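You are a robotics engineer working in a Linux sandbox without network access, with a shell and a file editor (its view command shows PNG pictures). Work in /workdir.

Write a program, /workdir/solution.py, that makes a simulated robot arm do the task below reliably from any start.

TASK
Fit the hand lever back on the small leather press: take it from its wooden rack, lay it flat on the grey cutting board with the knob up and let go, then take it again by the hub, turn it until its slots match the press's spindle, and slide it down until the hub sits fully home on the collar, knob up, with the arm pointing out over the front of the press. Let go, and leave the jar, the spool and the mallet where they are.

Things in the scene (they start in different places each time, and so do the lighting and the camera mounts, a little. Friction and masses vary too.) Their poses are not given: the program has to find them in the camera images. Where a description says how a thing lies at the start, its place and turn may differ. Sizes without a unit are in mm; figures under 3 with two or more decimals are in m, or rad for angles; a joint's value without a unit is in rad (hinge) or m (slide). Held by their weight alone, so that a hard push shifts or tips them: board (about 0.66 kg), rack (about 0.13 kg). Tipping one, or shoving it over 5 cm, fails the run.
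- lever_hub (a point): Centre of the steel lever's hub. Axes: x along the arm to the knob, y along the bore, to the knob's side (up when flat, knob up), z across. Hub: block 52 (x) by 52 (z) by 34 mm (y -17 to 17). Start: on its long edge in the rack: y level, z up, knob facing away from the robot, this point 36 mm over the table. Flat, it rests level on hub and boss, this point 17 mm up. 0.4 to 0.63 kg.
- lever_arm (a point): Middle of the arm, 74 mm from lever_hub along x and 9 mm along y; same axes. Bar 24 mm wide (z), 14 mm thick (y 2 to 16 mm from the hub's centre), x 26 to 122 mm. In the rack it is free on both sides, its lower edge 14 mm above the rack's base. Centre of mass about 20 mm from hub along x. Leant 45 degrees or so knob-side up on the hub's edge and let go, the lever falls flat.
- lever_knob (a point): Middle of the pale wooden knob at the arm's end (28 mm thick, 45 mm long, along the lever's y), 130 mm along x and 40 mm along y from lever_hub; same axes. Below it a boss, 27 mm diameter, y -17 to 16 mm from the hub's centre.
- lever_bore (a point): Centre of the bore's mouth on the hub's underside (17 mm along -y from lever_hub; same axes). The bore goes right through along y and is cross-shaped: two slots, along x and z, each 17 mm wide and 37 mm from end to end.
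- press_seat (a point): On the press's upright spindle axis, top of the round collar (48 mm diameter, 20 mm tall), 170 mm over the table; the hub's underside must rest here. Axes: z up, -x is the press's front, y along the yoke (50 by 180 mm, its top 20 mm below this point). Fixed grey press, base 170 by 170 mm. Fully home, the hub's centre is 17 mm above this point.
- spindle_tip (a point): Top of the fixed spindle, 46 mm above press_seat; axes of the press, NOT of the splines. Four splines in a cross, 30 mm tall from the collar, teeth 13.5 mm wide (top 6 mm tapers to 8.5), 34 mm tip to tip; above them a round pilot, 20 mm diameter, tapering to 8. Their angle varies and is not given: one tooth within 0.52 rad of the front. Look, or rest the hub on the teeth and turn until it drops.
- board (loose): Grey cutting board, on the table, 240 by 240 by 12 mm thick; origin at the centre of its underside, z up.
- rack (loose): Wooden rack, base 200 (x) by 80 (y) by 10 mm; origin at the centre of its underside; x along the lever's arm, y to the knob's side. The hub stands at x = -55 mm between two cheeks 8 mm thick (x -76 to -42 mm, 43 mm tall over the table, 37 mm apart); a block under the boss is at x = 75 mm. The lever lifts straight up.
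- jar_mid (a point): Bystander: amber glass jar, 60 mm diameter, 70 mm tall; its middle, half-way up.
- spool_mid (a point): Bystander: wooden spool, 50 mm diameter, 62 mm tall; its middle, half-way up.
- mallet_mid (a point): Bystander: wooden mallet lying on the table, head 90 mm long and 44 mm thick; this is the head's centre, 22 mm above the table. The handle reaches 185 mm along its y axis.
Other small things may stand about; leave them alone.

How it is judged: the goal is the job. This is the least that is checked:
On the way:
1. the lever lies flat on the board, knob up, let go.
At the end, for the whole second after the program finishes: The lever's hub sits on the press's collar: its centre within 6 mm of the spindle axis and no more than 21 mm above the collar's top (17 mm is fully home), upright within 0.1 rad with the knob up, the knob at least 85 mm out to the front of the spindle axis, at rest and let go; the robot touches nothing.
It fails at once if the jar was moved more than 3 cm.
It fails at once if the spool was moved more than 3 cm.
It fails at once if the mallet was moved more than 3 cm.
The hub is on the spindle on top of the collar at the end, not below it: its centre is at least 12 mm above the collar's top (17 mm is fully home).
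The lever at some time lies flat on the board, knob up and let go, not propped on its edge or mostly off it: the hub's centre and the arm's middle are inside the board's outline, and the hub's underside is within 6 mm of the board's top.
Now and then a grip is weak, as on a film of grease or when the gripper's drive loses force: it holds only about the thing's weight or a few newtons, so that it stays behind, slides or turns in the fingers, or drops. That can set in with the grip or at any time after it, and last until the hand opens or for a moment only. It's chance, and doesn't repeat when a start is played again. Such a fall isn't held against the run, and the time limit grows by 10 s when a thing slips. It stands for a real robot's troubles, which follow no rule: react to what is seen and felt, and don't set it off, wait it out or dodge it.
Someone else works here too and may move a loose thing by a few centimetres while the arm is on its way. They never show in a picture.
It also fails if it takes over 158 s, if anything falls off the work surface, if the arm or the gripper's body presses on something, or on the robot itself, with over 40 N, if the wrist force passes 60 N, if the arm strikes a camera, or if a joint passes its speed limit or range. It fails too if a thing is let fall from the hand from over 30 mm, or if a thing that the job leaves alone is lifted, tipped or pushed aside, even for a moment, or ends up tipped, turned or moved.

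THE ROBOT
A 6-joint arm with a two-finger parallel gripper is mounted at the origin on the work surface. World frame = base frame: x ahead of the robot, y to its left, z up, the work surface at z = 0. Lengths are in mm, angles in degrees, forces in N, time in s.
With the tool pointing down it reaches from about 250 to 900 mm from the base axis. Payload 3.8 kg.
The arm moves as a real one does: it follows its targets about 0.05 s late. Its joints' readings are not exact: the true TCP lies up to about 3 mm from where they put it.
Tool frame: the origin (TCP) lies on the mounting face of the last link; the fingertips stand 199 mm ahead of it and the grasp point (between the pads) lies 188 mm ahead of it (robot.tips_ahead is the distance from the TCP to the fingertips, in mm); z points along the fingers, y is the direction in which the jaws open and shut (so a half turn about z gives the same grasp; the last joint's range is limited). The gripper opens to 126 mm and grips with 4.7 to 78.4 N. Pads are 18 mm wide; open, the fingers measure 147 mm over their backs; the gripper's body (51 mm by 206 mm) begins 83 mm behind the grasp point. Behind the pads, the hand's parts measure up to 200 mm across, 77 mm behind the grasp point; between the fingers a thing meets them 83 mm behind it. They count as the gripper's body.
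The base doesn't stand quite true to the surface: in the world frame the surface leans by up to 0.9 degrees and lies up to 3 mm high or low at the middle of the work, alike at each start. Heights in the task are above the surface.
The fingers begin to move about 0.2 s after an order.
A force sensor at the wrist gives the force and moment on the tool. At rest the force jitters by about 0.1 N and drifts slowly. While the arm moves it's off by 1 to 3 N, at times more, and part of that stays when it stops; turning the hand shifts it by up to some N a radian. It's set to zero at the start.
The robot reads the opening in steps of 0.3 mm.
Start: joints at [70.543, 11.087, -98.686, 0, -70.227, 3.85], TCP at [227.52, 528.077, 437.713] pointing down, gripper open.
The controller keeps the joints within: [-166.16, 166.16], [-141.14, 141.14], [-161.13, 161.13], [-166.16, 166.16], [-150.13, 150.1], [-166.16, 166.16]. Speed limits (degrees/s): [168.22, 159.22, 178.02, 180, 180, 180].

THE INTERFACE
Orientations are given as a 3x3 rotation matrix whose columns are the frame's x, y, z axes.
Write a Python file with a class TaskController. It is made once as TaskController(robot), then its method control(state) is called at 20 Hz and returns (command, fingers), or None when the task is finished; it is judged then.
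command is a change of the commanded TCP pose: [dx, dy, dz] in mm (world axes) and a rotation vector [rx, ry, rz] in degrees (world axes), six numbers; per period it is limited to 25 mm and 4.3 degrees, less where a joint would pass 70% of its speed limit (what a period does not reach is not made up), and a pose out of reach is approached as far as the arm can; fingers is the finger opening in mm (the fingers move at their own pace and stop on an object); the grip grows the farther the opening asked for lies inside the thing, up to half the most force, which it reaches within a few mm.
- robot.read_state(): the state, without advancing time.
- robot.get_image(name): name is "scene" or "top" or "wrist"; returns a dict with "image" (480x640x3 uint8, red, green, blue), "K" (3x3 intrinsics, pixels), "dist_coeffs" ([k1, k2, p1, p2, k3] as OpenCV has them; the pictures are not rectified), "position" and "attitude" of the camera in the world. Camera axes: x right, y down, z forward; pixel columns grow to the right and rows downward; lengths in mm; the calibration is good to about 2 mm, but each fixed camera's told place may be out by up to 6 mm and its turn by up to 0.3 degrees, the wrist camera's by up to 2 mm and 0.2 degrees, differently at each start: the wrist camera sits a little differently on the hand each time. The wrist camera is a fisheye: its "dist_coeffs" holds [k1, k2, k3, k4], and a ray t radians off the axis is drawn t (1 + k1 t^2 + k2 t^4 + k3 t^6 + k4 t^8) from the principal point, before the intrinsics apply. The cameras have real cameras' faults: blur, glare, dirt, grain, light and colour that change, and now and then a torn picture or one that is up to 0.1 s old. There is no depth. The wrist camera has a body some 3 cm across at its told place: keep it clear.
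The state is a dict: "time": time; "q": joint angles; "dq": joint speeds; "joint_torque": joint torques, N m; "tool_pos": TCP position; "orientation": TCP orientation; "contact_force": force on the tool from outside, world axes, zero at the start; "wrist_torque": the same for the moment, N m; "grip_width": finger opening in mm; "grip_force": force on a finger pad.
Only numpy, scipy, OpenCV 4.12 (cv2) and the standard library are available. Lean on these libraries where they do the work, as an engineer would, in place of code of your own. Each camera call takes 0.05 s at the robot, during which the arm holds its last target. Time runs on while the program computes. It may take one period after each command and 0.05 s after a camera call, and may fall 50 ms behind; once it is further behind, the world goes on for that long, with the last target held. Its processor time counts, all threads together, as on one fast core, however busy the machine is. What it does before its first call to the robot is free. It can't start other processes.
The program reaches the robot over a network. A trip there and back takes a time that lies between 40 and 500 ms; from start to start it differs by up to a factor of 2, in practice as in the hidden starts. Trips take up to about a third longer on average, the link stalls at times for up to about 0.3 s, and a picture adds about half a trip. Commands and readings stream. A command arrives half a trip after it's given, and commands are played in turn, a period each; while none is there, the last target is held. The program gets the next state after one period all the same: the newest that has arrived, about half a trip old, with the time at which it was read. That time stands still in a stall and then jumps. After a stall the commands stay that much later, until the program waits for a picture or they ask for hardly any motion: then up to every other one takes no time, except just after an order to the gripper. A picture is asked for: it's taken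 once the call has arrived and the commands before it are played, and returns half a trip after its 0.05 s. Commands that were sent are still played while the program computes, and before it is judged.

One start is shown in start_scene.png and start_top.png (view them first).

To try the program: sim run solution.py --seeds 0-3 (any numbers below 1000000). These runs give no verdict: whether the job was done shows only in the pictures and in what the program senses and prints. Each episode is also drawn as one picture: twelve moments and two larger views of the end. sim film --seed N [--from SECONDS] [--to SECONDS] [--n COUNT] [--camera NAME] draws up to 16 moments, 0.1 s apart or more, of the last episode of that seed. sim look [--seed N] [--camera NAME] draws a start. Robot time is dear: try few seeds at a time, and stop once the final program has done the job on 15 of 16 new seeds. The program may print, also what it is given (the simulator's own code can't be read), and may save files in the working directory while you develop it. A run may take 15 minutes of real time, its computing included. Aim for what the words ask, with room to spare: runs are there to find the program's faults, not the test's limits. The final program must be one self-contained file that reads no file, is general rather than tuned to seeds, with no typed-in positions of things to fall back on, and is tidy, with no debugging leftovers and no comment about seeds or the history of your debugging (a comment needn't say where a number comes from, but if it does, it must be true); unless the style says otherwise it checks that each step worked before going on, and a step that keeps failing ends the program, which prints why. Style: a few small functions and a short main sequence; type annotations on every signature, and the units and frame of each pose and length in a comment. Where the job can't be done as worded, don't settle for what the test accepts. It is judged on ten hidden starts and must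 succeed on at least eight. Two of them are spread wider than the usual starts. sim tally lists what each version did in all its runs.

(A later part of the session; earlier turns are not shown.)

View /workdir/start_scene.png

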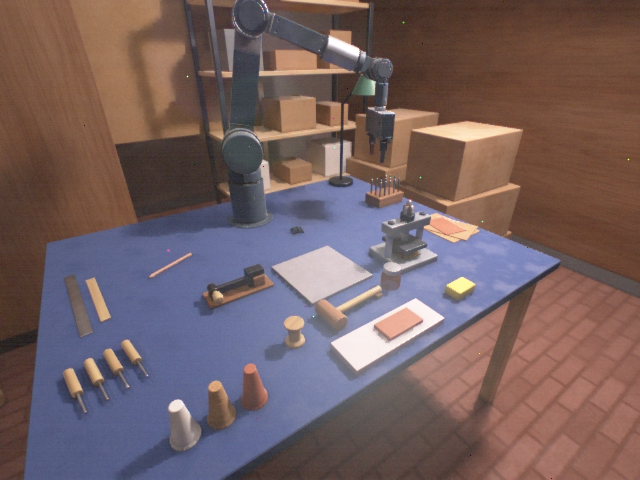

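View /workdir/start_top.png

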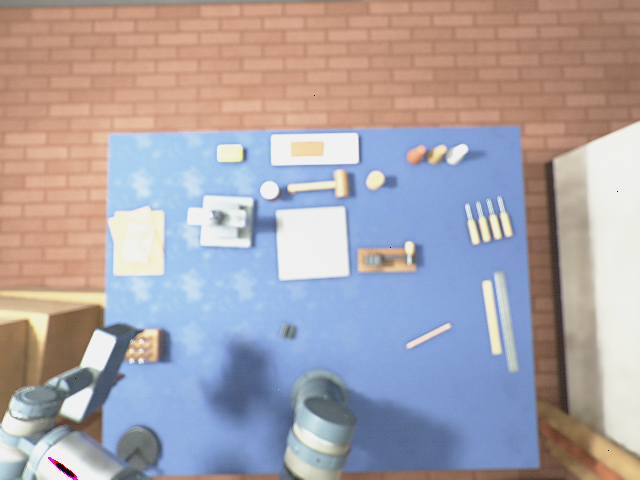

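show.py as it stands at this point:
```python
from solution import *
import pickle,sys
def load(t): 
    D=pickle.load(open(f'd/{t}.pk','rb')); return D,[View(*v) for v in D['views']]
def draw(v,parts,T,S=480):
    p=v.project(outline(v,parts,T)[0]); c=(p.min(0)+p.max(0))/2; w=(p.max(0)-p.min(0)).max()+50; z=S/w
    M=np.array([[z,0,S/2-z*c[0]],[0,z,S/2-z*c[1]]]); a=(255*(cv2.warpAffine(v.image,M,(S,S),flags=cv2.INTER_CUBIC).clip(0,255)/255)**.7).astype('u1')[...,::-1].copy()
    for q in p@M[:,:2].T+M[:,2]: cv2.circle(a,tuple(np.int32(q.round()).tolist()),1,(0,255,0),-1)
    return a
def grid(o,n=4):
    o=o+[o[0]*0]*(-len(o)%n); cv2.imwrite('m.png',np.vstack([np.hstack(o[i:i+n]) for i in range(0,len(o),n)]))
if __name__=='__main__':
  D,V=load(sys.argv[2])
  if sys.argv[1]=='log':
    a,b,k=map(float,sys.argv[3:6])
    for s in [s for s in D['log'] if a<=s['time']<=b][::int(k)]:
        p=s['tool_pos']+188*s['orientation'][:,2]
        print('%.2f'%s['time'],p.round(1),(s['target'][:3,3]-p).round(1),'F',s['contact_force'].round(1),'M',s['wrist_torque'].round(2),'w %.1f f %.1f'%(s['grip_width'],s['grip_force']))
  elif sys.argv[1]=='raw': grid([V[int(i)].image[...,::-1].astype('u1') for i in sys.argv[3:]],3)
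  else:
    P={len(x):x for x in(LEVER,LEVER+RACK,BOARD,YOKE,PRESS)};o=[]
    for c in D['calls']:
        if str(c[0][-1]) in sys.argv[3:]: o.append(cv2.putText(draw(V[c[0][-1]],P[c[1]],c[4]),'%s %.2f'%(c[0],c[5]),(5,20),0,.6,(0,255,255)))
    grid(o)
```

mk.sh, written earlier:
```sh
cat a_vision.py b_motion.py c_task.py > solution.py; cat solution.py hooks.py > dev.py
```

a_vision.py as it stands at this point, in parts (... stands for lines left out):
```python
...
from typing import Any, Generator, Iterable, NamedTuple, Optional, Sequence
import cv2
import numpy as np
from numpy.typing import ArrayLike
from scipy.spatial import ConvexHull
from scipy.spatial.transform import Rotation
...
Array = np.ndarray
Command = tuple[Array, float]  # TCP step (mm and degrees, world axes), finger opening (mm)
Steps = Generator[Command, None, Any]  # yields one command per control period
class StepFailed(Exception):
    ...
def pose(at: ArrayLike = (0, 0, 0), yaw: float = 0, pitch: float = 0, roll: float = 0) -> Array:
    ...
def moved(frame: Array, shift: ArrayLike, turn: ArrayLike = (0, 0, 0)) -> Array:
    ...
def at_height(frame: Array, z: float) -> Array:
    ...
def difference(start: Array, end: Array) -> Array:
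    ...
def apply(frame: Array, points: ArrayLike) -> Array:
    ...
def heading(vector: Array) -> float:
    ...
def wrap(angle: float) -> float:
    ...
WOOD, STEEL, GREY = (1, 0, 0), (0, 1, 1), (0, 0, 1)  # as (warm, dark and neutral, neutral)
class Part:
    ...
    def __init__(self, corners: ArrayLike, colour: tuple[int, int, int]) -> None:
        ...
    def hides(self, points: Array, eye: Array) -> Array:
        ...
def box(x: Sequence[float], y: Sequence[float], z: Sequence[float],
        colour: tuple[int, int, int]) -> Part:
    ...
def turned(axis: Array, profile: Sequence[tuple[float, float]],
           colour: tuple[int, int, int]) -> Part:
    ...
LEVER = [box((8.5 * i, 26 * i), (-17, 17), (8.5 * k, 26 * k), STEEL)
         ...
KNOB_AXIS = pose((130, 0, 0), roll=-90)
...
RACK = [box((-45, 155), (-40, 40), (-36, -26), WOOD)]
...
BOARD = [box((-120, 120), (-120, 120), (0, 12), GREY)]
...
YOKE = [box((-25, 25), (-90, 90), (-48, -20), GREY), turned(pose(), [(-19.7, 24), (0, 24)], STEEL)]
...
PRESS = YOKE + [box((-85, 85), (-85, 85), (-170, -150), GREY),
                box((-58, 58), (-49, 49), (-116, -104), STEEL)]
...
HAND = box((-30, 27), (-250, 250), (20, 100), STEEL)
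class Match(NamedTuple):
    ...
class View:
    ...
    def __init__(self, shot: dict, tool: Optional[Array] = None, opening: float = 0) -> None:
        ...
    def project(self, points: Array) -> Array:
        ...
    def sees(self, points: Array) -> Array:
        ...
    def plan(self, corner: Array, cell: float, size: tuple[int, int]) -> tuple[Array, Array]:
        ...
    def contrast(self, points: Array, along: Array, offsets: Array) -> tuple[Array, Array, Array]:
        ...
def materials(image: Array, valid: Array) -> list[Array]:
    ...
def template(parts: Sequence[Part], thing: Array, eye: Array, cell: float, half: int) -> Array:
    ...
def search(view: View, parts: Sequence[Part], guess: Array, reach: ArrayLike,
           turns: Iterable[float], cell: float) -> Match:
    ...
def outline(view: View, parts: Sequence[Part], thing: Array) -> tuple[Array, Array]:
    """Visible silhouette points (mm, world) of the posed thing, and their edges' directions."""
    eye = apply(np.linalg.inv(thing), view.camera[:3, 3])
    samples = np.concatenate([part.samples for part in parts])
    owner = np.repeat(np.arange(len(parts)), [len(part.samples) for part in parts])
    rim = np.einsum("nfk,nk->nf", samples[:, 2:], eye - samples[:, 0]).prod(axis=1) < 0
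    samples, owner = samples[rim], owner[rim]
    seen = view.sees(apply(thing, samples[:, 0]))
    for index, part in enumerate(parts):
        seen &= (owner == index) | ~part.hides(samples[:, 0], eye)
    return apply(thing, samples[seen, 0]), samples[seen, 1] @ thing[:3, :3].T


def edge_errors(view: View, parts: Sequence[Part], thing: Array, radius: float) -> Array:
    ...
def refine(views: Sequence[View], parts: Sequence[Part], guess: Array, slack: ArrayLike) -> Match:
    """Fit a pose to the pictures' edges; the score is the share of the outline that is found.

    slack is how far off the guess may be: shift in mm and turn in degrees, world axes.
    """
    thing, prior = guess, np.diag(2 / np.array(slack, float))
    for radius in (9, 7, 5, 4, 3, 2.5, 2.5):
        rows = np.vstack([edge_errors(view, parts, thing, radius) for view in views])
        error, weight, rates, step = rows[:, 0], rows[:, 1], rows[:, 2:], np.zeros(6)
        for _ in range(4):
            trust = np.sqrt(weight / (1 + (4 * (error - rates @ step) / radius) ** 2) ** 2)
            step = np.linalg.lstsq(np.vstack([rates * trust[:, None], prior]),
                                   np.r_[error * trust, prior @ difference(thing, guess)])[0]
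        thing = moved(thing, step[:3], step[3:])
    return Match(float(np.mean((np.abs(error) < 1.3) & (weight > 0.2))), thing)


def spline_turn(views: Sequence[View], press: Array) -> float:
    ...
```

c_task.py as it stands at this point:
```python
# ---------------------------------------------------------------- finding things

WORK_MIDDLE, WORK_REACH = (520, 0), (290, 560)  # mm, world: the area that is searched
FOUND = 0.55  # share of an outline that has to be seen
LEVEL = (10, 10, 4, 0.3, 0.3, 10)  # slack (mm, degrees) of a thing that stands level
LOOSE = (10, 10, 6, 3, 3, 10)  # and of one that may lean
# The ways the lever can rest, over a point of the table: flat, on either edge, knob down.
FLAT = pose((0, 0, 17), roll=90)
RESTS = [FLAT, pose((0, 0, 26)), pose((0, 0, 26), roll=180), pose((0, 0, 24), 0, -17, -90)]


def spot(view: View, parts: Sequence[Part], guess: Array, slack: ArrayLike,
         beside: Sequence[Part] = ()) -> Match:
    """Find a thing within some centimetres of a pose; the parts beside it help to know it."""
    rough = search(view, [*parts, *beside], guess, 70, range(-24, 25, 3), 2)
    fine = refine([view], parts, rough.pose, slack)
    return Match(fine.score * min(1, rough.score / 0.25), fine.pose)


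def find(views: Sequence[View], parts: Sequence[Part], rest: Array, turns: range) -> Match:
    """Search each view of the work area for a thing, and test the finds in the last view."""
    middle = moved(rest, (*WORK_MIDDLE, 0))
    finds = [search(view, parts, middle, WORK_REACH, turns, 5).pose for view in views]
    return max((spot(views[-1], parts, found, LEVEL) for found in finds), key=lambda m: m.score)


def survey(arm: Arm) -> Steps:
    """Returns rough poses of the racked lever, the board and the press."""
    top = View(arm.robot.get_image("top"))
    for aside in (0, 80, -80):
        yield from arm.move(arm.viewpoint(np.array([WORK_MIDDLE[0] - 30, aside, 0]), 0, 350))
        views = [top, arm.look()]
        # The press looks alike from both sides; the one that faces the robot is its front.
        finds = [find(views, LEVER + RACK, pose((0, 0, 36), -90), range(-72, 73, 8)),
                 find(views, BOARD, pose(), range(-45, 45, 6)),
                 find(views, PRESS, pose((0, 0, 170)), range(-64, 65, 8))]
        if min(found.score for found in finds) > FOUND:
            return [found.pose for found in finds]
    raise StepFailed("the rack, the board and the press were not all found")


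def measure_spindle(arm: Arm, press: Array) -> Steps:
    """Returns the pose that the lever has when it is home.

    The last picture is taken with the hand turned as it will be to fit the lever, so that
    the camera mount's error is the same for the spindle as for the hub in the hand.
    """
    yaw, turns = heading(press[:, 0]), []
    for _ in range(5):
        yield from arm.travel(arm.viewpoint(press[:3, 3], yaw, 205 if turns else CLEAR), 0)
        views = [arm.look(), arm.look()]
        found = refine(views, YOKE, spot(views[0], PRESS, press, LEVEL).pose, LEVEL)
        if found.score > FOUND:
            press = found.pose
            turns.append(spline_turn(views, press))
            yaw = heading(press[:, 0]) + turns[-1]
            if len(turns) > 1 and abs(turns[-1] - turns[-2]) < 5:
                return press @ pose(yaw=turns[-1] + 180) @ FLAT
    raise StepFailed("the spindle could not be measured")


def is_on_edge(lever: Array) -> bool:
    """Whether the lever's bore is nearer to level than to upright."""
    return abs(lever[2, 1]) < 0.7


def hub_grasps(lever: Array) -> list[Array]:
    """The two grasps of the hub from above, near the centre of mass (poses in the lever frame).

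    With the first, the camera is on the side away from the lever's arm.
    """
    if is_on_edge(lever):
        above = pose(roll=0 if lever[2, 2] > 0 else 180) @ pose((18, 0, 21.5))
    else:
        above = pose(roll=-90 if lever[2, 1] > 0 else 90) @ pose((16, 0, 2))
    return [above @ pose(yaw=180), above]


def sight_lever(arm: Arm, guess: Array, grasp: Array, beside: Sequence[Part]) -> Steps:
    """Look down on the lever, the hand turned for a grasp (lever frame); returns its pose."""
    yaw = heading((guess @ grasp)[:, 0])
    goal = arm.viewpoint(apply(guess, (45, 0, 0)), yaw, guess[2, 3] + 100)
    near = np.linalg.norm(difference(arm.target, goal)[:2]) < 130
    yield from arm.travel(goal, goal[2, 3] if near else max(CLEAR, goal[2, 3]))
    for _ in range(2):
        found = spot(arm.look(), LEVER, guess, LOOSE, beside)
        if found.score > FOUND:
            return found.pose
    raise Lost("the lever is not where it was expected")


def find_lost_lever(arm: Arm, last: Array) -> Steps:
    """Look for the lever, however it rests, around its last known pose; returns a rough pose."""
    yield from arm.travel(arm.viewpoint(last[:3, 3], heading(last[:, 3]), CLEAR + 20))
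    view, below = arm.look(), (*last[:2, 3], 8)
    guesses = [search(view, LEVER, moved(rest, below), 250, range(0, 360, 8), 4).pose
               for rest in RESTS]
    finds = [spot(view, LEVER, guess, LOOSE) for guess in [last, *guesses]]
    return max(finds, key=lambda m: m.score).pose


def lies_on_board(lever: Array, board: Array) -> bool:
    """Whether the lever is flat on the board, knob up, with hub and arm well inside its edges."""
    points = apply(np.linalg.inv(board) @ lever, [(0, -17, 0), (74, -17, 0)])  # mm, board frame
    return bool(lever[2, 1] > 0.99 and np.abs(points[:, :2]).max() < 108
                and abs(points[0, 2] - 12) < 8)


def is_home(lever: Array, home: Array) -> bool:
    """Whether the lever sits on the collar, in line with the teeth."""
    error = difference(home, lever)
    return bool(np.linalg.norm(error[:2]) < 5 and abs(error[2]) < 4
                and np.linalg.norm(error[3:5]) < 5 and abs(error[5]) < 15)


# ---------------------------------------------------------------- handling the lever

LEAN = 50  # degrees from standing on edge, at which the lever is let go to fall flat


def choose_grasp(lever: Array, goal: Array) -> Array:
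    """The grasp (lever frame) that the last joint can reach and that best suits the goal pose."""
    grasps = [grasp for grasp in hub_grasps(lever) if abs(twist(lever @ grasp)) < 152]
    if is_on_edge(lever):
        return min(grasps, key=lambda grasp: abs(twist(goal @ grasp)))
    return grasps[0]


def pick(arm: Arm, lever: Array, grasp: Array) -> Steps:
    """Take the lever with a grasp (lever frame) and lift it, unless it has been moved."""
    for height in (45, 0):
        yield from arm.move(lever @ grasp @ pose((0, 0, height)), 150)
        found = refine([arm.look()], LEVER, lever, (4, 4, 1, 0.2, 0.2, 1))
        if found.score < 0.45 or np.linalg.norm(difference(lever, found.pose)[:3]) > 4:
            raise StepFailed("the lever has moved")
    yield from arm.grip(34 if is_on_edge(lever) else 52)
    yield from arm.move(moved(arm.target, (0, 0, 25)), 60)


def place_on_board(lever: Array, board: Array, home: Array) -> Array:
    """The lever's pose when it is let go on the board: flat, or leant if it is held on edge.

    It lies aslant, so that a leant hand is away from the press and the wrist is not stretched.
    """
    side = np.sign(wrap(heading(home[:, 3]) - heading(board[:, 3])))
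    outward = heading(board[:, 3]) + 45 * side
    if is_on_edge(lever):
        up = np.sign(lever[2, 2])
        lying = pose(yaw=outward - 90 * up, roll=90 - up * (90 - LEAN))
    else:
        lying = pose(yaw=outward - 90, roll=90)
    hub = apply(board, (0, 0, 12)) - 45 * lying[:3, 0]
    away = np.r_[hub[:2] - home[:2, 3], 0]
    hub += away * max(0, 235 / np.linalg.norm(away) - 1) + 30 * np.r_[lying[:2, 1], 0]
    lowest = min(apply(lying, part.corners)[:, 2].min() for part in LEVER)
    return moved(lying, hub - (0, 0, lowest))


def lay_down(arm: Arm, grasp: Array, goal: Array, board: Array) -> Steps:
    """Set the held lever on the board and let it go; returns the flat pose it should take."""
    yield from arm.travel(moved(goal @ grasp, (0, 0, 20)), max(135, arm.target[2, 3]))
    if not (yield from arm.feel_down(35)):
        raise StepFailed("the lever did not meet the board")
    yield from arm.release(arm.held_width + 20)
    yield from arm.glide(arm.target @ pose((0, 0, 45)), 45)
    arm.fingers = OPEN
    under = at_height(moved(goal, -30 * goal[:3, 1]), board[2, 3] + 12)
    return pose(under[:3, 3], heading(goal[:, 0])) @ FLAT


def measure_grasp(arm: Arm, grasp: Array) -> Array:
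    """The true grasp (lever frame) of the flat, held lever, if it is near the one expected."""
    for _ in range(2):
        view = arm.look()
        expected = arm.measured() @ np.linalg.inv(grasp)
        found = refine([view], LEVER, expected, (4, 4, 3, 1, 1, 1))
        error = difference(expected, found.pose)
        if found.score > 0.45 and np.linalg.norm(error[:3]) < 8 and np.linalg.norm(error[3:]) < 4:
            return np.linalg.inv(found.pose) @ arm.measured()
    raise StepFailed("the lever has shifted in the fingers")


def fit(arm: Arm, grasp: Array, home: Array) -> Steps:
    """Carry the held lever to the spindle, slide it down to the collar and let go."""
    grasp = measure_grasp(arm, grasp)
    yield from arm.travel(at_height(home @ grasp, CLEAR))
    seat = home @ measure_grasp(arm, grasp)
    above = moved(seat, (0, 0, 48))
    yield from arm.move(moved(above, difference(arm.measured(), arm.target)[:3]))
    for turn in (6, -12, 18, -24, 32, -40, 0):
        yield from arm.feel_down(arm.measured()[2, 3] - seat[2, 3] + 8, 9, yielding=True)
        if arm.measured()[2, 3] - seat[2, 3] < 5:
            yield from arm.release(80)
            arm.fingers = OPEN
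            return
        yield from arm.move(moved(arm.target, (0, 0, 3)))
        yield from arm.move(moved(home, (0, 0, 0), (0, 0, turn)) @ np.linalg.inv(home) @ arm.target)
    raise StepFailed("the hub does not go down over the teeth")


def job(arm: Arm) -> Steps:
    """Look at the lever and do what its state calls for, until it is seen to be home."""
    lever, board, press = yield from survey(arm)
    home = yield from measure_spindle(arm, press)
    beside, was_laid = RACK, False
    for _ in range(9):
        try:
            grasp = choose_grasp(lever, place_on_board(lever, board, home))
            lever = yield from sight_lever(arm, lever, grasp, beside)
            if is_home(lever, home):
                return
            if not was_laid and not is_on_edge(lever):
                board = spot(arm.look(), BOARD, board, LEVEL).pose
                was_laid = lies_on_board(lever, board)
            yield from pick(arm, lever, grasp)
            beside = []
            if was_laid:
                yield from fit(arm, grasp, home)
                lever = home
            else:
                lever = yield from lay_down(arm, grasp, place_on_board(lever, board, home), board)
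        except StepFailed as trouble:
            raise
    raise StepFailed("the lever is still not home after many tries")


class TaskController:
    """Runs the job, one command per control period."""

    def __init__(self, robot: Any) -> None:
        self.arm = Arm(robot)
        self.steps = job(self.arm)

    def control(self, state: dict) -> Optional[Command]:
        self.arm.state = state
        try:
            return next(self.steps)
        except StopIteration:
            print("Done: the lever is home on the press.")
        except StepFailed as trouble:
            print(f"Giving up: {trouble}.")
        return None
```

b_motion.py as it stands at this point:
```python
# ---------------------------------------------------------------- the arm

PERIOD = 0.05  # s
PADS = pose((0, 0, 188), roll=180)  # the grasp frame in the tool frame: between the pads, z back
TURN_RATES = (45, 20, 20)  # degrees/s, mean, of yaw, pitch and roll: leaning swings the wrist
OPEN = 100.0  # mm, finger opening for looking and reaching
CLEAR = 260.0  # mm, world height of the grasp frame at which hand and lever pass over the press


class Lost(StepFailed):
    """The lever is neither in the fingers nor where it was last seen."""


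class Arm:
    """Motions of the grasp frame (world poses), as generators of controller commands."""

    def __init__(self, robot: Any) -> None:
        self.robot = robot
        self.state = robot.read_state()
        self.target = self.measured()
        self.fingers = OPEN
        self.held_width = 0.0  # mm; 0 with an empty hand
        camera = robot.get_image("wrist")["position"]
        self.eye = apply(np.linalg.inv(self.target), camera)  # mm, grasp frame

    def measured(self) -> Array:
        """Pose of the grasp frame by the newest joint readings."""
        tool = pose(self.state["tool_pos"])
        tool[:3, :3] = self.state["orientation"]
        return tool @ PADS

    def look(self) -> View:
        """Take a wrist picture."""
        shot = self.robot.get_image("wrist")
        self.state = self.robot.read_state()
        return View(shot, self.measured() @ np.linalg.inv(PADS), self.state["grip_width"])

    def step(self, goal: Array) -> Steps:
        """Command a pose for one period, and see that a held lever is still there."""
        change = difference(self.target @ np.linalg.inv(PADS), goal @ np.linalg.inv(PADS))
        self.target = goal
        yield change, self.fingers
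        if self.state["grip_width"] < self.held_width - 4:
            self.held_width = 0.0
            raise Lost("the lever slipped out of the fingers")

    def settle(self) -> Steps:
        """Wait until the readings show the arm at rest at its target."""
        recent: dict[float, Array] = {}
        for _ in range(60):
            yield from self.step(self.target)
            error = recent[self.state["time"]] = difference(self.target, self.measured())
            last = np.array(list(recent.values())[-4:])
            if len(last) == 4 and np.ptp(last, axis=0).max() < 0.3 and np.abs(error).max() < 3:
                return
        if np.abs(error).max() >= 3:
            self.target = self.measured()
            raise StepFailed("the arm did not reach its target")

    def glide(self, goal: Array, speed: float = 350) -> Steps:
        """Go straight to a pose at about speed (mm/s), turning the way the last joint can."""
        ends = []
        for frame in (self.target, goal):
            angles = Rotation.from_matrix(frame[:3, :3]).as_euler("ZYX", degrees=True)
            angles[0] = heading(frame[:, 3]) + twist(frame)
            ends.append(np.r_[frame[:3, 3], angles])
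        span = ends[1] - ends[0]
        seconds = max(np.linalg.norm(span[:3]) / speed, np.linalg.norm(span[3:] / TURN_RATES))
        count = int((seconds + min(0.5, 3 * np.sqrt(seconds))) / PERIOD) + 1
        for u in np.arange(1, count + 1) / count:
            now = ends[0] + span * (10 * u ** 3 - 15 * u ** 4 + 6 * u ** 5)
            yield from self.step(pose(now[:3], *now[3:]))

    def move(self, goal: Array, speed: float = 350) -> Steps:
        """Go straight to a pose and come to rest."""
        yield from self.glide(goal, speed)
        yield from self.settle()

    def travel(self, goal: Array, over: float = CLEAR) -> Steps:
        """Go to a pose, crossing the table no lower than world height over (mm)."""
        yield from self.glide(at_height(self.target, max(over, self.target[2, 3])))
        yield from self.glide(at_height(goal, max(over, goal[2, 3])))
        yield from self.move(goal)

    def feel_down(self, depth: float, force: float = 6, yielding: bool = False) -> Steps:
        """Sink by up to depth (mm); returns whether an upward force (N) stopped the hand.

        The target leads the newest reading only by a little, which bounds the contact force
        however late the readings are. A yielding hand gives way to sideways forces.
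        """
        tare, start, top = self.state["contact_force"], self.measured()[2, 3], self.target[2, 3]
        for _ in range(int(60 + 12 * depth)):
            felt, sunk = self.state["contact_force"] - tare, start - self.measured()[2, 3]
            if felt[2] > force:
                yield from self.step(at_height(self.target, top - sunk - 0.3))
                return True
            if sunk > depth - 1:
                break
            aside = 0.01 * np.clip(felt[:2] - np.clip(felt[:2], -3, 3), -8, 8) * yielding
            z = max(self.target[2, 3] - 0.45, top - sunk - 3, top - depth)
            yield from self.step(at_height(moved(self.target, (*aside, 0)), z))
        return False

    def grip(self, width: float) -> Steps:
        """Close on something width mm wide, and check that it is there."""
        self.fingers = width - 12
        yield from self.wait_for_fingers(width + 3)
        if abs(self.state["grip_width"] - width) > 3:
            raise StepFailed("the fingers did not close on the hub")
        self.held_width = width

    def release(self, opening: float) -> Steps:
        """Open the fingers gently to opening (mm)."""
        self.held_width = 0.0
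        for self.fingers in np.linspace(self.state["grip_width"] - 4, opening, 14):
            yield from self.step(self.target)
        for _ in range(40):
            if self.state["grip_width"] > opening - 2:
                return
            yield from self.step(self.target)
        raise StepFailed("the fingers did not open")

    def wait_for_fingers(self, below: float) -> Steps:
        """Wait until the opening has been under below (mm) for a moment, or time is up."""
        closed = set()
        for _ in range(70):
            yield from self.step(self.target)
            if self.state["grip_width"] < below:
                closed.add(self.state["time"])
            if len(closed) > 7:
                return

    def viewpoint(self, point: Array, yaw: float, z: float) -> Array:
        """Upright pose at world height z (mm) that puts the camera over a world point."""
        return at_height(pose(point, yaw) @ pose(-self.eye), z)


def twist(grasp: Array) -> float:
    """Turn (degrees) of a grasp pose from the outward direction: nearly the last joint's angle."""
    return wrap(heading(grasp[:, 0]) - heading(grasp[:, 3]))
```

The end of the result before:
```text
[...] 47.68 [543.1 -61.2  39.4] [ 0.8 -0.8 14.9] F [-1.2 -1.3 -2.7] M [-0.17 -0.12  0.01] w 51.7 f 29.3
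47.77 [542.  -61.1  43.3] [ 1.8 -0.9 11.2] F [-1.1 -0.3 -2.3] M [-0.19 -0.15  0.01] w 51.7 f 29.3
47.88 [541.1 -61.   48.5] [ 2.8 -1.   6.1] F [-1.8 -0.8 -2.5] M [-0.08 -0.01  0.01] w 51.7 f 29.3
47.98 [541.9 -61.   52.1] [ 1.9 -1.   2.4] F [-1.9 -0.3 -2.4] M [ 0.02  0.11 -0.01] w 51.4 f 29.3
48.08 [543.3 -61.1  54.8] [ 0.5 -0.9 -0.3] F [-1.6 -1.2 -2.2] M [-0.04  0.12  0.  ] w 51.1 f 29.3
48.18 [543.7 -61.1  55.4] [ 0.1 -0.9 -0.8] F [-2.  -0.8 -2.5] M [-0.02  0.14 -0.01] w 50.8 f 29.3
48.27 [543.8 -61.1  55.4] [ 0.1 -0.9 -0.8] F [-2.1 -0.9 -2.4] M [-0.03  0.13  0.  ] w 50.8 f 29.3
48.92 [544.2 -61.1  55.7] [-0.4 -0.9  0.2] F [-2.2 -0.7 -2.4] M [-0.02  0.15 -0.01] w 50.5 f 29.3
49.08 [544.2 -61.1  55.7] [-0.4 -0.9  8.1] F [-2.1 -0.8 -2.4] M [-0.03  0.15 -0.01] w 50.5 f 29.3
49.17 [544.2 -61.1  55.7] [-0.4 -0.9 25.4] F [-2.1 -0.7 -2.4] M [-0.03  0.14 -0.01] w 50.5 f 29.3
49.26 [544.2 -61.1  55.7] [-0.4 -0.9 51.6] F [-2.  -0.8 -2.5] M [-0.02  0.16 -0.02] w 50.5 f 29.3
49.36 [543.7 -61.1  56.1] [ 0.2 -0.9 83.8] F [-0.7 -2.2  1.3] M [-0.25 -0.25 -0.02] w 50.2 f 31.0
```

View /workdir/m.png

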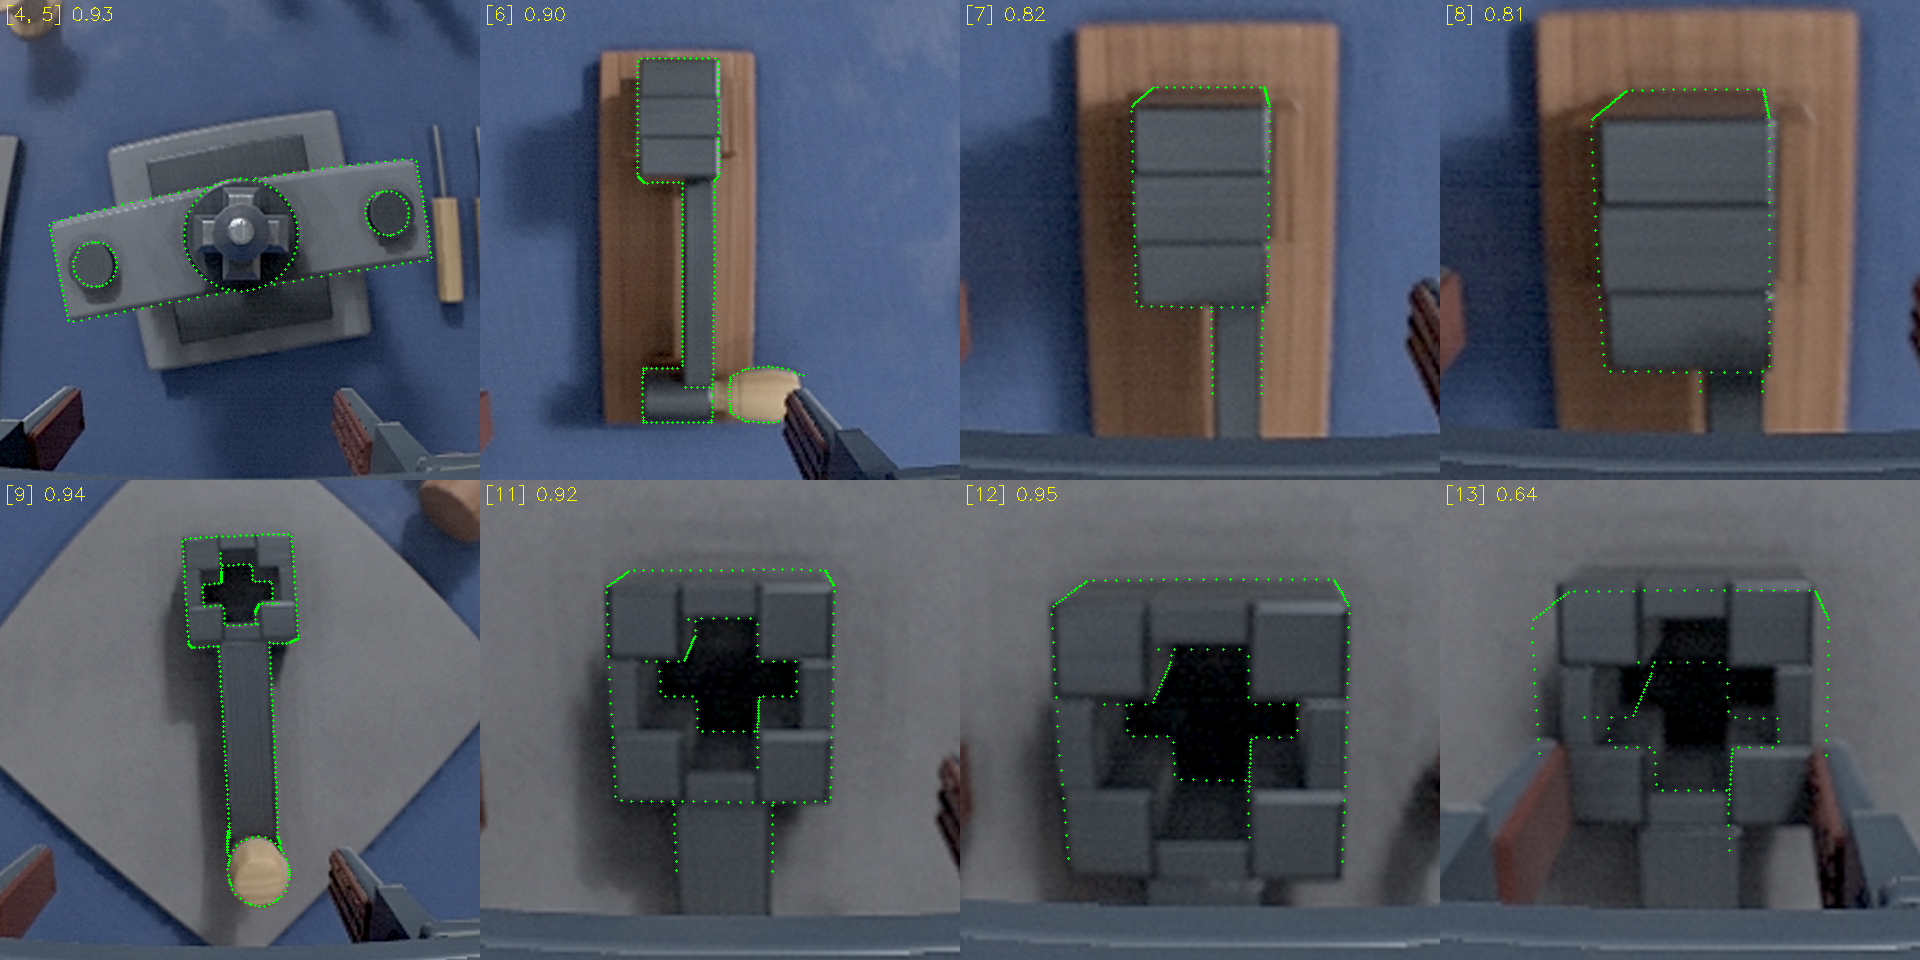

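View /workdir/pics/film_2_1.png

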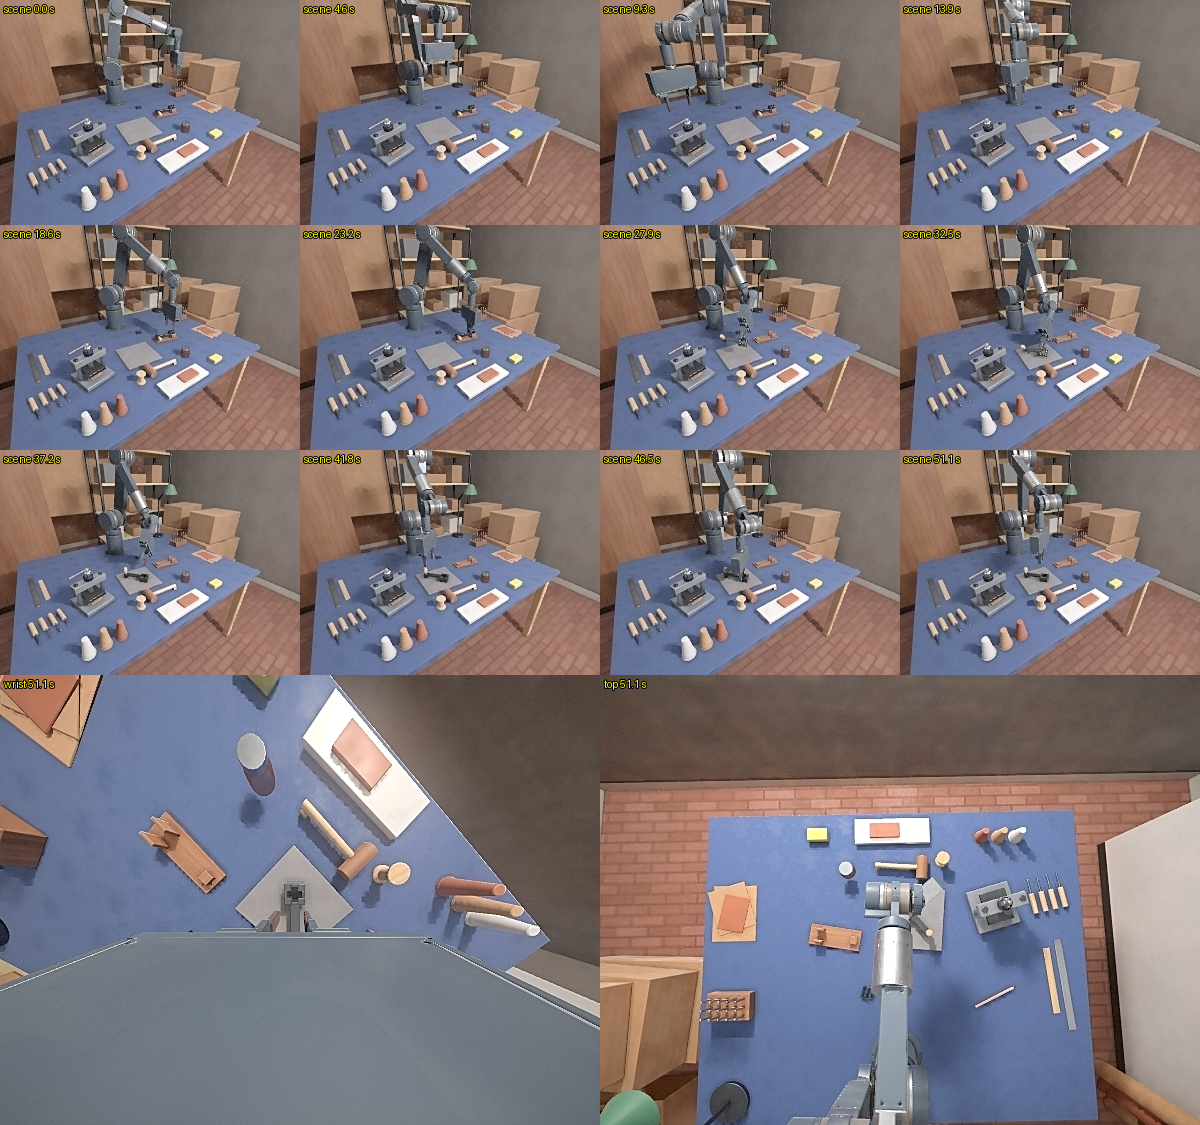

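```bash
cd /workdir; python3 - <<'E'
s=open('a_vision.py').read()
s=s.replace('''    rim = np.einsum("nfk,nk->nf", samples[:, 2:], eye - samples[:, 0]).prod(axis=1) < 0
''','''    facing = (np.einsum("nfk,nk->nf", samples[:, 2:], eye - samples[:, 0]) > 0).sum(axis=1)
    sharp = (samples[:, 2] * samples[:, 3]).sum(axis=1) < 0.1
    rim = (facing == 1) | (sharp & (facing == 2))
''').replace("Visible silhouette points (mm, world) of the posed thing, and their edges' directions.","Visible edge points (mm, world) of the posed thing, and their edges' directions.")
s=s.replace('''    for radius in (9, 7, 5, 4, 3, 2.5, 2.5):''','''    for radius in (9, 7, 6, 5, 4, 3, 2.5, 2.5):''')
s=s.replace('''    return Match(float(np.mean((np.abs(error) < 1.3) & (weight > 0.2))), thing)''','''    rows = np.vstack([edge_errors(view, parts, thing, 5) for view in views])
    return Match(float(np.mean((np.abs(rows[:, 0]) < 1.6) & (rows[:, 1] > 0.2))), thing)''')
open('a_vision.py','w').write(s)
E
sh mk.sh; cat > t2.py <<'E'
from show import *
P={len(x):x for x in(LEVER,LEVER+RACK,BOARD,YOKE,PRESS)}
rng=np.random.default_rng(0)
for t in sys.argv[1:]:
  D,V=load(t)
  for c in D['calls']:
    vs=[V[i] for i in c[0]]; m=refine(vs,P[c[1]],c[2],c[3]); fs=[]
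    for k in range(6):
        a=rng.uniform(0,6.3)
        try: b=refine(vs,P[c[1]],moved(c[2],(18*np.cos(a),18*np.sin(a),0)),c[3])
        except StepFailed: continue
        if np.linalg.norm(difference(b.pose,m.pose))>4: fs.append(b.score)
    print(c[0],c[1],'%.2f -> %.2f'%(c[5],m.score),difference(c[4],m.pose).round(1),'false max %.2f'%max(fs+[0]))
E
python3 t2.py 7431; python3 - <<'E'
from show import *
D,V=load('7431');c=D['calls'][-1]
for dz in(0,8,16,24):
  m=refine([V[13]],LEVER,moved(c[2],(0,0,-dz)),(4,4,5,3,3,1));print(m.score,difference(c[2],m.pose).round(1))
E
```

```text
[1] 12 0.93 -> 0.80 [ 0.1 -0.7  0.7 -0.  -0.  -0. ] false max 0.58
[1] 12 0.93 -> 0.81 [ 0.1 -0.7  0.7 -0.  -0.  -0. ] false max 0.62
[1] 1 1.00 -> 1.00 [-0.  0.  0.  0.  0.  0.] false max 0.00
[1] 1 1.00 -> 1.00 [ 0.  -0.  -0.1  0.  -0.  -0. ] false max 0.00
[1] 6 0.93 -> 0.83 [ 0.8 -1.1 -2.2 -0.1  0.  -0.2] false max 0.49
[1] 6 0.56 -> 0.48 [ 0.3 -0.6 -0.1  0.  -0.  -0.3] false max 0.83
[2] 6 0.86 -> 0.84 [ 0.   0.1 -0.  -0.   0.   0. ] false max 0.46
[2, 3] 4 0.88 -> 0.80 [ 0.   0.  -0.2 -0.   0.   0. ] false max 0.48
[4] 6 0.79 -> 0.78 [ 0.1  0.2 -0.9  0.  -0.  -0. ] false max 0.50
[4, 5] 4 0.93 -> 0.78 [ 0. -0. -0.  0.  0.  0.] false max 0.45
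[6] 11 0.90 -> 0.86 [-0.2  0.2 -0.9 -0.7 -0.3  0.1] false max 0.71
[7] 11 0.82 -> 0.83 [-0.3 -0.1  0.   0.   0.   0.3] false max 0.82
[8] 11 0.81 -> 0.68 [-0.1 -0.1  0.   0.  -0.  -0. ] false max 0.53
[9] 11 0.94 -> 0.87 [ 0.6  0.2  0.4 -1.3  1.2  0.2] false max 0.45
[10] 1 1.00 -> 1.00 [-0.  0.  0. -0.  0.  0.] false max 0.53
[11] 11 0.92 -> 0.81 [ 0.2  0.1 -0.  -0.   0.  -0. ] false max 0.44
[12] 11 0.95 -> 0.80 [ 0.4  0.2 -0.1 -0.   0.   0.1] false max 0.49
[13] 11 0.64 -> 0.46 [ 0.1  0.2 -0.3  0.   0.2 -0.1] false max 0.51
0.3737864077669903 [-2.2  0.5 -0.3  0.7 -0.2  0.1]
0.6666666666666666 [ -0.7   1.5 -19.   -2.3   0.7  -0.1]
0.7698744769874477 [ -1.5   1.4 -24.5  -0.8   0.9   0.2]
0.8 [ -1.8   1.1 -26.6  -0.9   0.8   0.1]
```

```bash
cd /workdir; python3 - <<'E'
s=open('c_task.py').read()
s=s.replace("rough.score / 0.25","rough.score / 0.35")
a=s.index('def find_lost_lever');b=s.index('def lies_on_board')
s=s[:a]+'''def find_lost_lever(arm: Arm, last: Array, home: Array) -> Steps:
    """Look for the lever below the hand; returns a rough pose and the parts seen beside it."""
    below = np.r_[arm.last_held[:2, 3], 8]
    yield from arm.travel(arm.viewpoint(below, heading(below), CLEAR + 20))
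    view = arm.look()
    guesses = [(search(view, LEVER, moved(rest, below), 280, range(0, 360, 8), 4).pose, [])
               for rest in RESTS]
    guesses += [(last, RACK), (last, []), (home, []), (moved(home, (0, 0, 27)), [])]
    finds = [(spot(view, LEVER, guess, LOOSE, beside), beside) for guess, beside in guesses
             if view.sees(apply(guess, [(0, 0, 0), (74, 9, 0)])).all()]
    if not finds:
        raise Lost("the lever is nowhere in sight")
    found, beside = max(finds, key=lambda each: each[0].score)
    return found.pose, beside


'''+s[b:]
a=s.index('def pick');b=s.index('def place_on_board')
s=s[:a]+'''def pick(arm: Arm, lever: Array, grasp: Array, least_score: float) -> Steps:
    """Take the lever with a grasp (lever frame) and lift it, unless it is seen to have moved."""
    for height in (45, 0):
        yield from arm.move(lever @ grasp @ pose((0, 0, height)), 150)
        found = refine([arm.look()], LEVER, lever, (4, 4, 1, 0.2, 0.2, 1))
        if found.score < least_score or np.linalg.norm(difference(lever, found.pose)[:3]) > 4:
            raise StepFailed("the lever seems to have moved")
    yield from arm.grip(34 if is_on_edge(lever) else 52)
    yield from arm.move(moved(arm.target, (0, 0, 25)), 60)


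'''+s[b:]
s=s.replace("def place_on_board(lever: Array, board: Array, home: Array)","def place_on_board(lever: Array, board: Array, home: Array, lean: float = LEAN)").replace("(90 - LEAN)","(90 - lean)")
s=s.replace('''goal: Array, board: Array) -> Steps:
    """Set the held lever on the board and let it go; returns the flat pose it should take."""
    yield from arm.travel(moved(goal @ grasp, (0, 0, 20)), max(135, arm.target[2, 3]))
    if not (yield from arm.feel_down(35)):''','''goal: Array, board: Array, gap: float = 18) -> Steps:
    """Set the lever down by feel over the last gap mm; returns the flat pose it should take."""
    yield from arm.travel(moved(goal @ grasp, (0, 0, gap)), max(135, arm.target[2, 3]))
    if not (yield from arm.feel_down(gap + 15)):''')
a=s.index('def measure_grasp');b=s.index('def fit')
s=s[:a]+'''def measure_grasp(arm: Arm, grasp: Array) -> Array:
    """The true grasp (lever frame) of the flat, held lever, if it is near the one expected."""
    for _ in range(2):
        view, hand = arm.look(), arm.measured()
        slips = [pose((0, 0, -slid), pitch=sag) for slid in (0, 10, 22) for sag in (0, -15)]
        found = max((refine([view], LEVER, hand @ slip @ np.linalg.inv(grasp), (4, 4, 4, 1, 1, 1))
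                     for slip in slips), key=lambda m: m.score)
        error = difference(hand @ np.linalg.inv(grasp), found.pose)
        if found.score > 0.45 and np.linalg.norm(error[:3]) < 8 and np.linalg.norm(error[3:]) < 5:
            return np.linalg.inv(moved(found.pose, (0, 0, 0), -error[3:] / 2)) @ hand
    raise StepFailed("the lever has shifted in the fingers")


'''+s[b:]
a=s.index('def job');b=s.index('class TaskC')
s=s[:a]+'''def back_off(arm: Arm) -> Steps:
    """Draw the hand back after a failed step, open unless it holds the lever."""
    if not arm.held_width and arm.fingers < OPEN:
        yield from arm.release(80)
        arm.fingers = OPEN
    if arm.target[2, 3] < CLEAR:
        yield from arm.move(moved(arm.target, (0, 0, 70)), 120)


def job(arm: Arm) -> Steps:
    """Look at the lever and do what its state calls for, until it is seen to be home."""
    lever, board, press = yield from survey(arm)
    home = yield from measure_spindle(arm, press)
    beside, was_laid, trouble = RACK, False, None
    for _ in range(10):
        try:
            if trouble:
                yield from back_off(arm)
            if arm.held_width:
                goal = place_on_board(lever, board, home)
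                lever = yield from lay_down(arm, grasp, goal, board, 55)
            elif isinstance(trouble, Lost):
                lever, beside = yield from find_lost_lever(arm, trouble.near, lever, home)
            guess, grasp = lever, choose_grasp(lever, place_on_board(lever, board, home))
            lever = yield from sight_lever(arm, guess, grasp, beside)
            if was_laid and is_home(lever, home):
                return
            if lever[2, 1] < -0.7:
                raise Lost("the lever lies knob down", lever)
            if not was_laid and not is_on_edge(lever):
                board = spot(arm.look(), BOARD, board, LEVEL).pose
                was_laid = lies_on_board(lever, board)
            confirmed = trouble and np.linalg.norm(difference(guess, lever)[:3]) < 3
            yield from pick(arm, lever, grasp, 0.3 if confirmed else 0.52)
            beside, trouble = [], None
            if was_laid and not is_on_edge(lever) and abs(twist(home @ grasp)) < 110:
                yield from fit(arm, grasp, home)
                lever = home
            else:
                goal = place_on_board(lever, board, home)
                if abs(twist(goal @ grasp)) > 90:  # the hand cannot lean so: stand it up first
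                    goal = place_on_board(lever, board, home, lean=0)
                lever = yield from lay_down(arm, grasp, goal, board)
        except StepFailed as failure:
            print(f"Trying again: {failure}.")
            trouble = failure
    raise StepFailed(f"the lever is not home after many tries ({trouble})")


'''+s[b:]
s=s.replace("def find_lost_lever(arm: Arm, last","def find_lost_lever(arm: Arm, near: Array, last").replace("arm.last_held[:2, 3]","near[:2, 3]").replace("Look for the lever below the hand; returns","Look for the lever below the pose near; returns")
s=s.replace('Lost("the lever is nowhere in sight")','Lost("the lever is nowhere in sight", last)').replace('Lost("the lever is not where it was expected")','Lost("the lever is not where it was expected", guess)')
open('c_task.py','w').write(s)
s=open('b_motion.py').read()
s=s.replace('''    """The lever is neither in the fingers nor where it was last seen."""
''','''    """The lever has to be searched for, around and below the pose near."""

    def __init__(self, reason: str, near: Array) -> None:
        super().__init__(reason)
        self.near = near
''').replace('Lost("the lever slipped out of the fingers")','Lost("the lever slipped out of the fingers", self.measured())')
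open('b_motion.py','w').write(s)
E
sh mk.sh; sim run dev.py --seeds 1-3; for f in $(ls -t d/*.txt|head -3); do echo $f; sed -n '/> lay_down/,$p' $f; done
```

```text
seed 1: ran (71.31 s, 2.17 s of it while the program computed)
  peaks (forces smoothed over 0.04 s; joint_speed as a share of its limit): {'wrist_N': 18.58, 'joint_speed': 0.4}
  printed:
    tag 7431
    69.1 Done: the lever is home on the press.
seed 2: ran (92.08 s, 2.24 s of it while the program computed)
  peaks (forces smoothed over 0.04 s; joint_speed as a share of its limit): {'wrist_N': 23.92, 'joint_speed': 0.55}; upsets: ['board was moved 19 mm at 30.5 s']
  printed:
    tag 8803
    89.4 Done: the lever is home on the press.
seed 3: ran (79.05 s, 2.24 s of it while the program computed)
  peaks (forces smoothed over 0.04 s; joint_speed as a share of its limit): {'wrist_N': 12.42, 'joint_speed': 0.4}; upsets: ['board was moved 25 mm at 13.2 s']
  printed:
    tag 2862
    76.9 Done: the lever is home on the press.
seed 1 drawn, picture: /workdir/pics/film_5_1.png
seed 2 drawn, picture: /workdir/pics/film_5_2.png
seed 3 drawn, picture: /workdir/pics/film_5_3.png
3 run
d/8803.txt
27.7 v8 > lay_down
33.7 v8 > feel_down
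40.0 v8 < feel_down True
40.0 v8 > release
41.5 v8 < release None
43.1 v8 < lay_down 383.9 69.8 29.6 / -39.4 0.0 90.0
43.1 v8 > sight_lever
49.6 v9   search 0.57 387.9 65.8 29.6 / -36.4 0.0 90.0
49.6 v9   refine 0.84 390.1 71.0 30.8 / -39.3 0.9 89.1
49.6 v9 < sight_lever 390.1 71.0 30.8 / -39.3 0.9 89.1
49.6 v10   search 0.66 438.7 31.2 0.6 / 3.8 0.0 0.0
49.6 v10   refine 1.00 438.0 31.0 0.7 / 3.9 0.1 -0.0
49.6 v10   lies_on_board True
49.6 v10 > pick
53.4 v11   refine 0.92 390.1 70.7 30.6 / -39.1 0.9 89.1
55.8 v12   refine 0.94 390.5 70.6 30.6 / -39.2 0.9 89.1
55.8 v12 > grip
58.0 v12 < grip None
59.6 v12 < pick None
59.6 v12 > fit
59.6 v13   refine 0.89 390.7 71.2 58.0 / -38.9 0.2 89.4
59.6 v13   refine 0.44 392.7 69.9 61.1 / -39.5 15.9 89.1
59.6 v13   refine 0.73 391.0 70.2 50.0 / -39.2 0.5 89.0
59.6 v13   refine 0.51 393.1 69.0 52.6 / -39.3 15.8 89.1
59.6 v13   refine 0.36 389.5 72.3 34.3 / -39.1 1.1 89.1
59.6 v13   refine 0.37 387.8 73.8 39.1 / -39.5 15.8 89.1
59.6 v13   measure_grasp 15.9 1.0 0.1 / 179.7 0.2 90.1
66.4 v14   refine 0.78 466.5 319.6 259.6 / 162.5 -1.1 89.9
66.4 v14   refine 0.49 464.7 320.0 264.0 / 162.4 14.3 89.9
66.4 v14   refine 0.80 466.2 319.9 256.2 / 162.5 -0.7 90.0
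66.4 v14   refine 0.61 463.4 320.7 253.9 / 162.6 14.5 90.0
66.4 v14   refine 0.49 470.2 317.3 238.1 / 162.5 -0.4 90.0
66.4 v14   refine 0.43 468.6 318.0 242.3 / 162.4 14.5 89.9
66.4 v14   measure_grasp 14.9 4.7 -0.3 / 179.6 0.2 90.1
68.8 v14 > feel_down
85.6 v14 < feel_down True
85.6 v14 > release
87.0 v14 < release None
87.0 v14 < fit None
87.0 v14 > sight_lever
89.4 v15   search 0.63 466.5 319.2 184.3 / 162.5 -0.7 90.0
89.4 v15   refine 0.71 467.0 319.3 187.5 / 162.3 0.2 90.8
89.4 v15 < sight_lever 467.0 319.3 187.5 / 162.3 0.2 90.8
89.4 v15   is_home True
89.4 v15 PRINT Done: the lever is home on the press.
d/2862.txt
23.4 v8 > lay_down
28.5 v8 > feel_down
40.1 v8 < feel_down True
40.1 v8 > release
41.4 v8 < release None
42.9 v8 < lay_down 559.7 -45.4 29.7 / -142.9 0.0 90.0
42.9 v8 > sight_lever
47.1 v9   search 0.64 561.7 -49.4 29.7 / -139.9 0.0 90.0
47.1 v9   refine 0.85 562.0 -49.0 29.2 / -140.0 -1.2 89.6
47.1 v9 < sight_lever 562.0 -49.0 29.2 / -140.0 -1.2 89.6
47.1 v10   search 0.83 509.9 -50.6 0.7 / -11.5 0.0 -0.0
47.1 v10   refine 0.97 510.0 -52.2 1.3 / -11.5 0.1 -0.0
47.1 v10   lies_on_board True
47.1 v10 > pick
50.1 v11   refine 0.84 561.9 -49.4 29.2 / -139.8 -1.2 89.6
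52.0 v12   refine 0.88 561.8 -49.6 29.2 / -140.1 -1.2 89.6
52.0 v12 > grip
53.8 v12 < grip None
55.2 v12 < pick None
55.2 v12 > fit
55.2 v13   refine 0.91 560.6 -49.3 55.2 / -140.2 -1.6 89.6
55.2 v13   refine 0.42 562.5 -47.5 57.9 / -140.0 14.0 89.7
55.2 v13   refine 0.89 560.0 -49.5 52.2 / -139.9 -1.3 89.6
55.2 v13   refine 0.49 560.4 -49.4 51.4 / -140.3 13.9 89.6
55.2 v13   refine 0.45 561.9 -49.3 32.2 / -140.0 -1.0 89.6
55.2 v13   refine 0.41 562.1 -47.7 40.6 / -140.1 13.8 89.7
55.2 v13   measure_grasp 14.3 2.4 -1.2 / 179.7 -0.1 89.9
59.2 v14   refine 0.89 545.2 -332.9 258.6 / 179.6 -0.3 89.9
59.2 v14   refine 0.59 544.9 -332.8 260.2 / 179.6 14.4 90.0
59.2 v14   refine 0.89 544.9 -332.8 256.9 / 179.4 -0.4 89.8
59.2 v14   refine 0.68 543.5 -332.9 253.1 / 179.5 14.4 90.0
59.2 v14   refine 0.57 548.3 -333.5 235.1 / 179.4 -0.8 89.9
59.2 v14   refine 0.50 546.0 -332.8 242.5 / 179.7 14.5 89.9
59.2 v14   measure_grasp 14.6 2.1 -0.6 / 179.9 -0.0 89.9
61.1 v14 > feel_down
72.8 v14 < feel_down True
72.8 v14 > release
74.2 v14 < release None
74.2 v14 < fit None
74.2 v14 > sight_lever
76.9 v15   search 0.55 544.3 -335.0 186.3 / 179.5 -0.8 89.9
76.9 v15   refine 0.81 545.2 -334.1 188.6 / 179.4 -0.7 89.9
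76.9 v15 < sight_lever 545.2 -334.1 188.6 / 179.4 -0.7 89.9
76.9 v15   is_home True
76.9 v15 PRINT Done: the lever is home on the press.
d/7431.txt
23.8 v8 > lay_down
29.3 v8 > feel_down
32.9 v8 < feel_down True
32.9 v8 > release
34.2 v8 < release None
35.7 v8 < lay_down 552.6 -46.8 28.8 / -143.1 0.0 90.0
35.7 v8 > sight_lever
39.8 v9   search 0.59 552.6 -46.8 28.8 / -137.1 0.0 90.0
39.8 v9   refine 0.86 554.5 -49.1 28.7 / -139.1 -1.4 88.8
39.8 v9 < sight_lever 554.5 -49.1 28.7 / -139.1 -1.4 88.8
39.8 v10   search 0.83 514.6 -75.8 -0.2 / -5.1 0.0 0.0
39.8 v10   refine 1.00 514.9 -75.3 0.6 / -5.2 0.1 -0.0
39.8 v10   lies_on_board True
39.8 v10 > pick
42.9 v11   refine 0.87 554.0 -49.9 28.4 / -139.1 -1.4 88.8
44.8 v12   refine 0.90 553.8 -49.9 28.3 / -138.9 -1.4 88.8
44.8 v12 > grip
46.5 v12 < grip None
47.9 v12 < pick None
47.9 v12 > fit
47.9 v13   refine 0.86 552.2 -48.4 52.1 / -138.9 -1.5 89.0
47.9 v13   refine 0.68 551.2 -49.4 59.2 / -139.5 13.4 88.8
47.9 v13   refine 0.82 551.5 -48.7 48.4 / -139.1 -1.2 88.4
47.9 v13   refine 0.55 553.2 -47.2 50.7 / -139.3 13.6 88.9
47.9 v13   refine 0.46 554.0 -48.2 32.1 / -139.1 -1.2 89.0
47.9 v13   refine 0.50 553.7 -47.4 37.7 / -139.5 13.7 88.9
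47.9 v13   measure_grasp 13.9 5.0 -2.3 / 179.9 0.1 90.1
52.0 v14   refine 0.83 554.2 -389.9 255.8 / -174.6 -0.4 90.1
52.0 v14   refine 0.71 553.3 -389.7 258.2 / -174.4 14.0 90.1
52.0 v14   refine 0.86 553.3 -389.9 253.1 / -174.8 -0.5 90.1
52.0 v14   refine 0.51 554.1 -389.9 252.0 / -174.7 14.2 90.1
52.0 v14   refine 0.54 552.4 -390.6 234.7 / -174.6 -0.6 90.1
52.0 v14   refine 0.60 556.0 -389.8 238.8 / -174.7 14.2 89.9
52.0 v14   measure_grasp 13.6 7.8 -2.0 / 180.0 -0.1 90.1
54.1 v14 > feel_down
65.6 v14 < feel_down True
65.6 v14 > release
66.9 v14 < release None
66.9 v14 < fit None
66.9 v14 > sight_lever
69.1 v15   search 0.63 553.8 -389.7 185.8 / -174.4 -0.7 90.1
69.1 v15   refine 0.80 555.8 -389.4 189.4 / -174.4 -0.0 90.1
69.1 v15 < sight_lever 555.8 -389.4 189.4 / -174.4 -0.0 90.1
69.1 v15   is_home True
69.1 v15 PRINT Done: the lever is home on the press.
```

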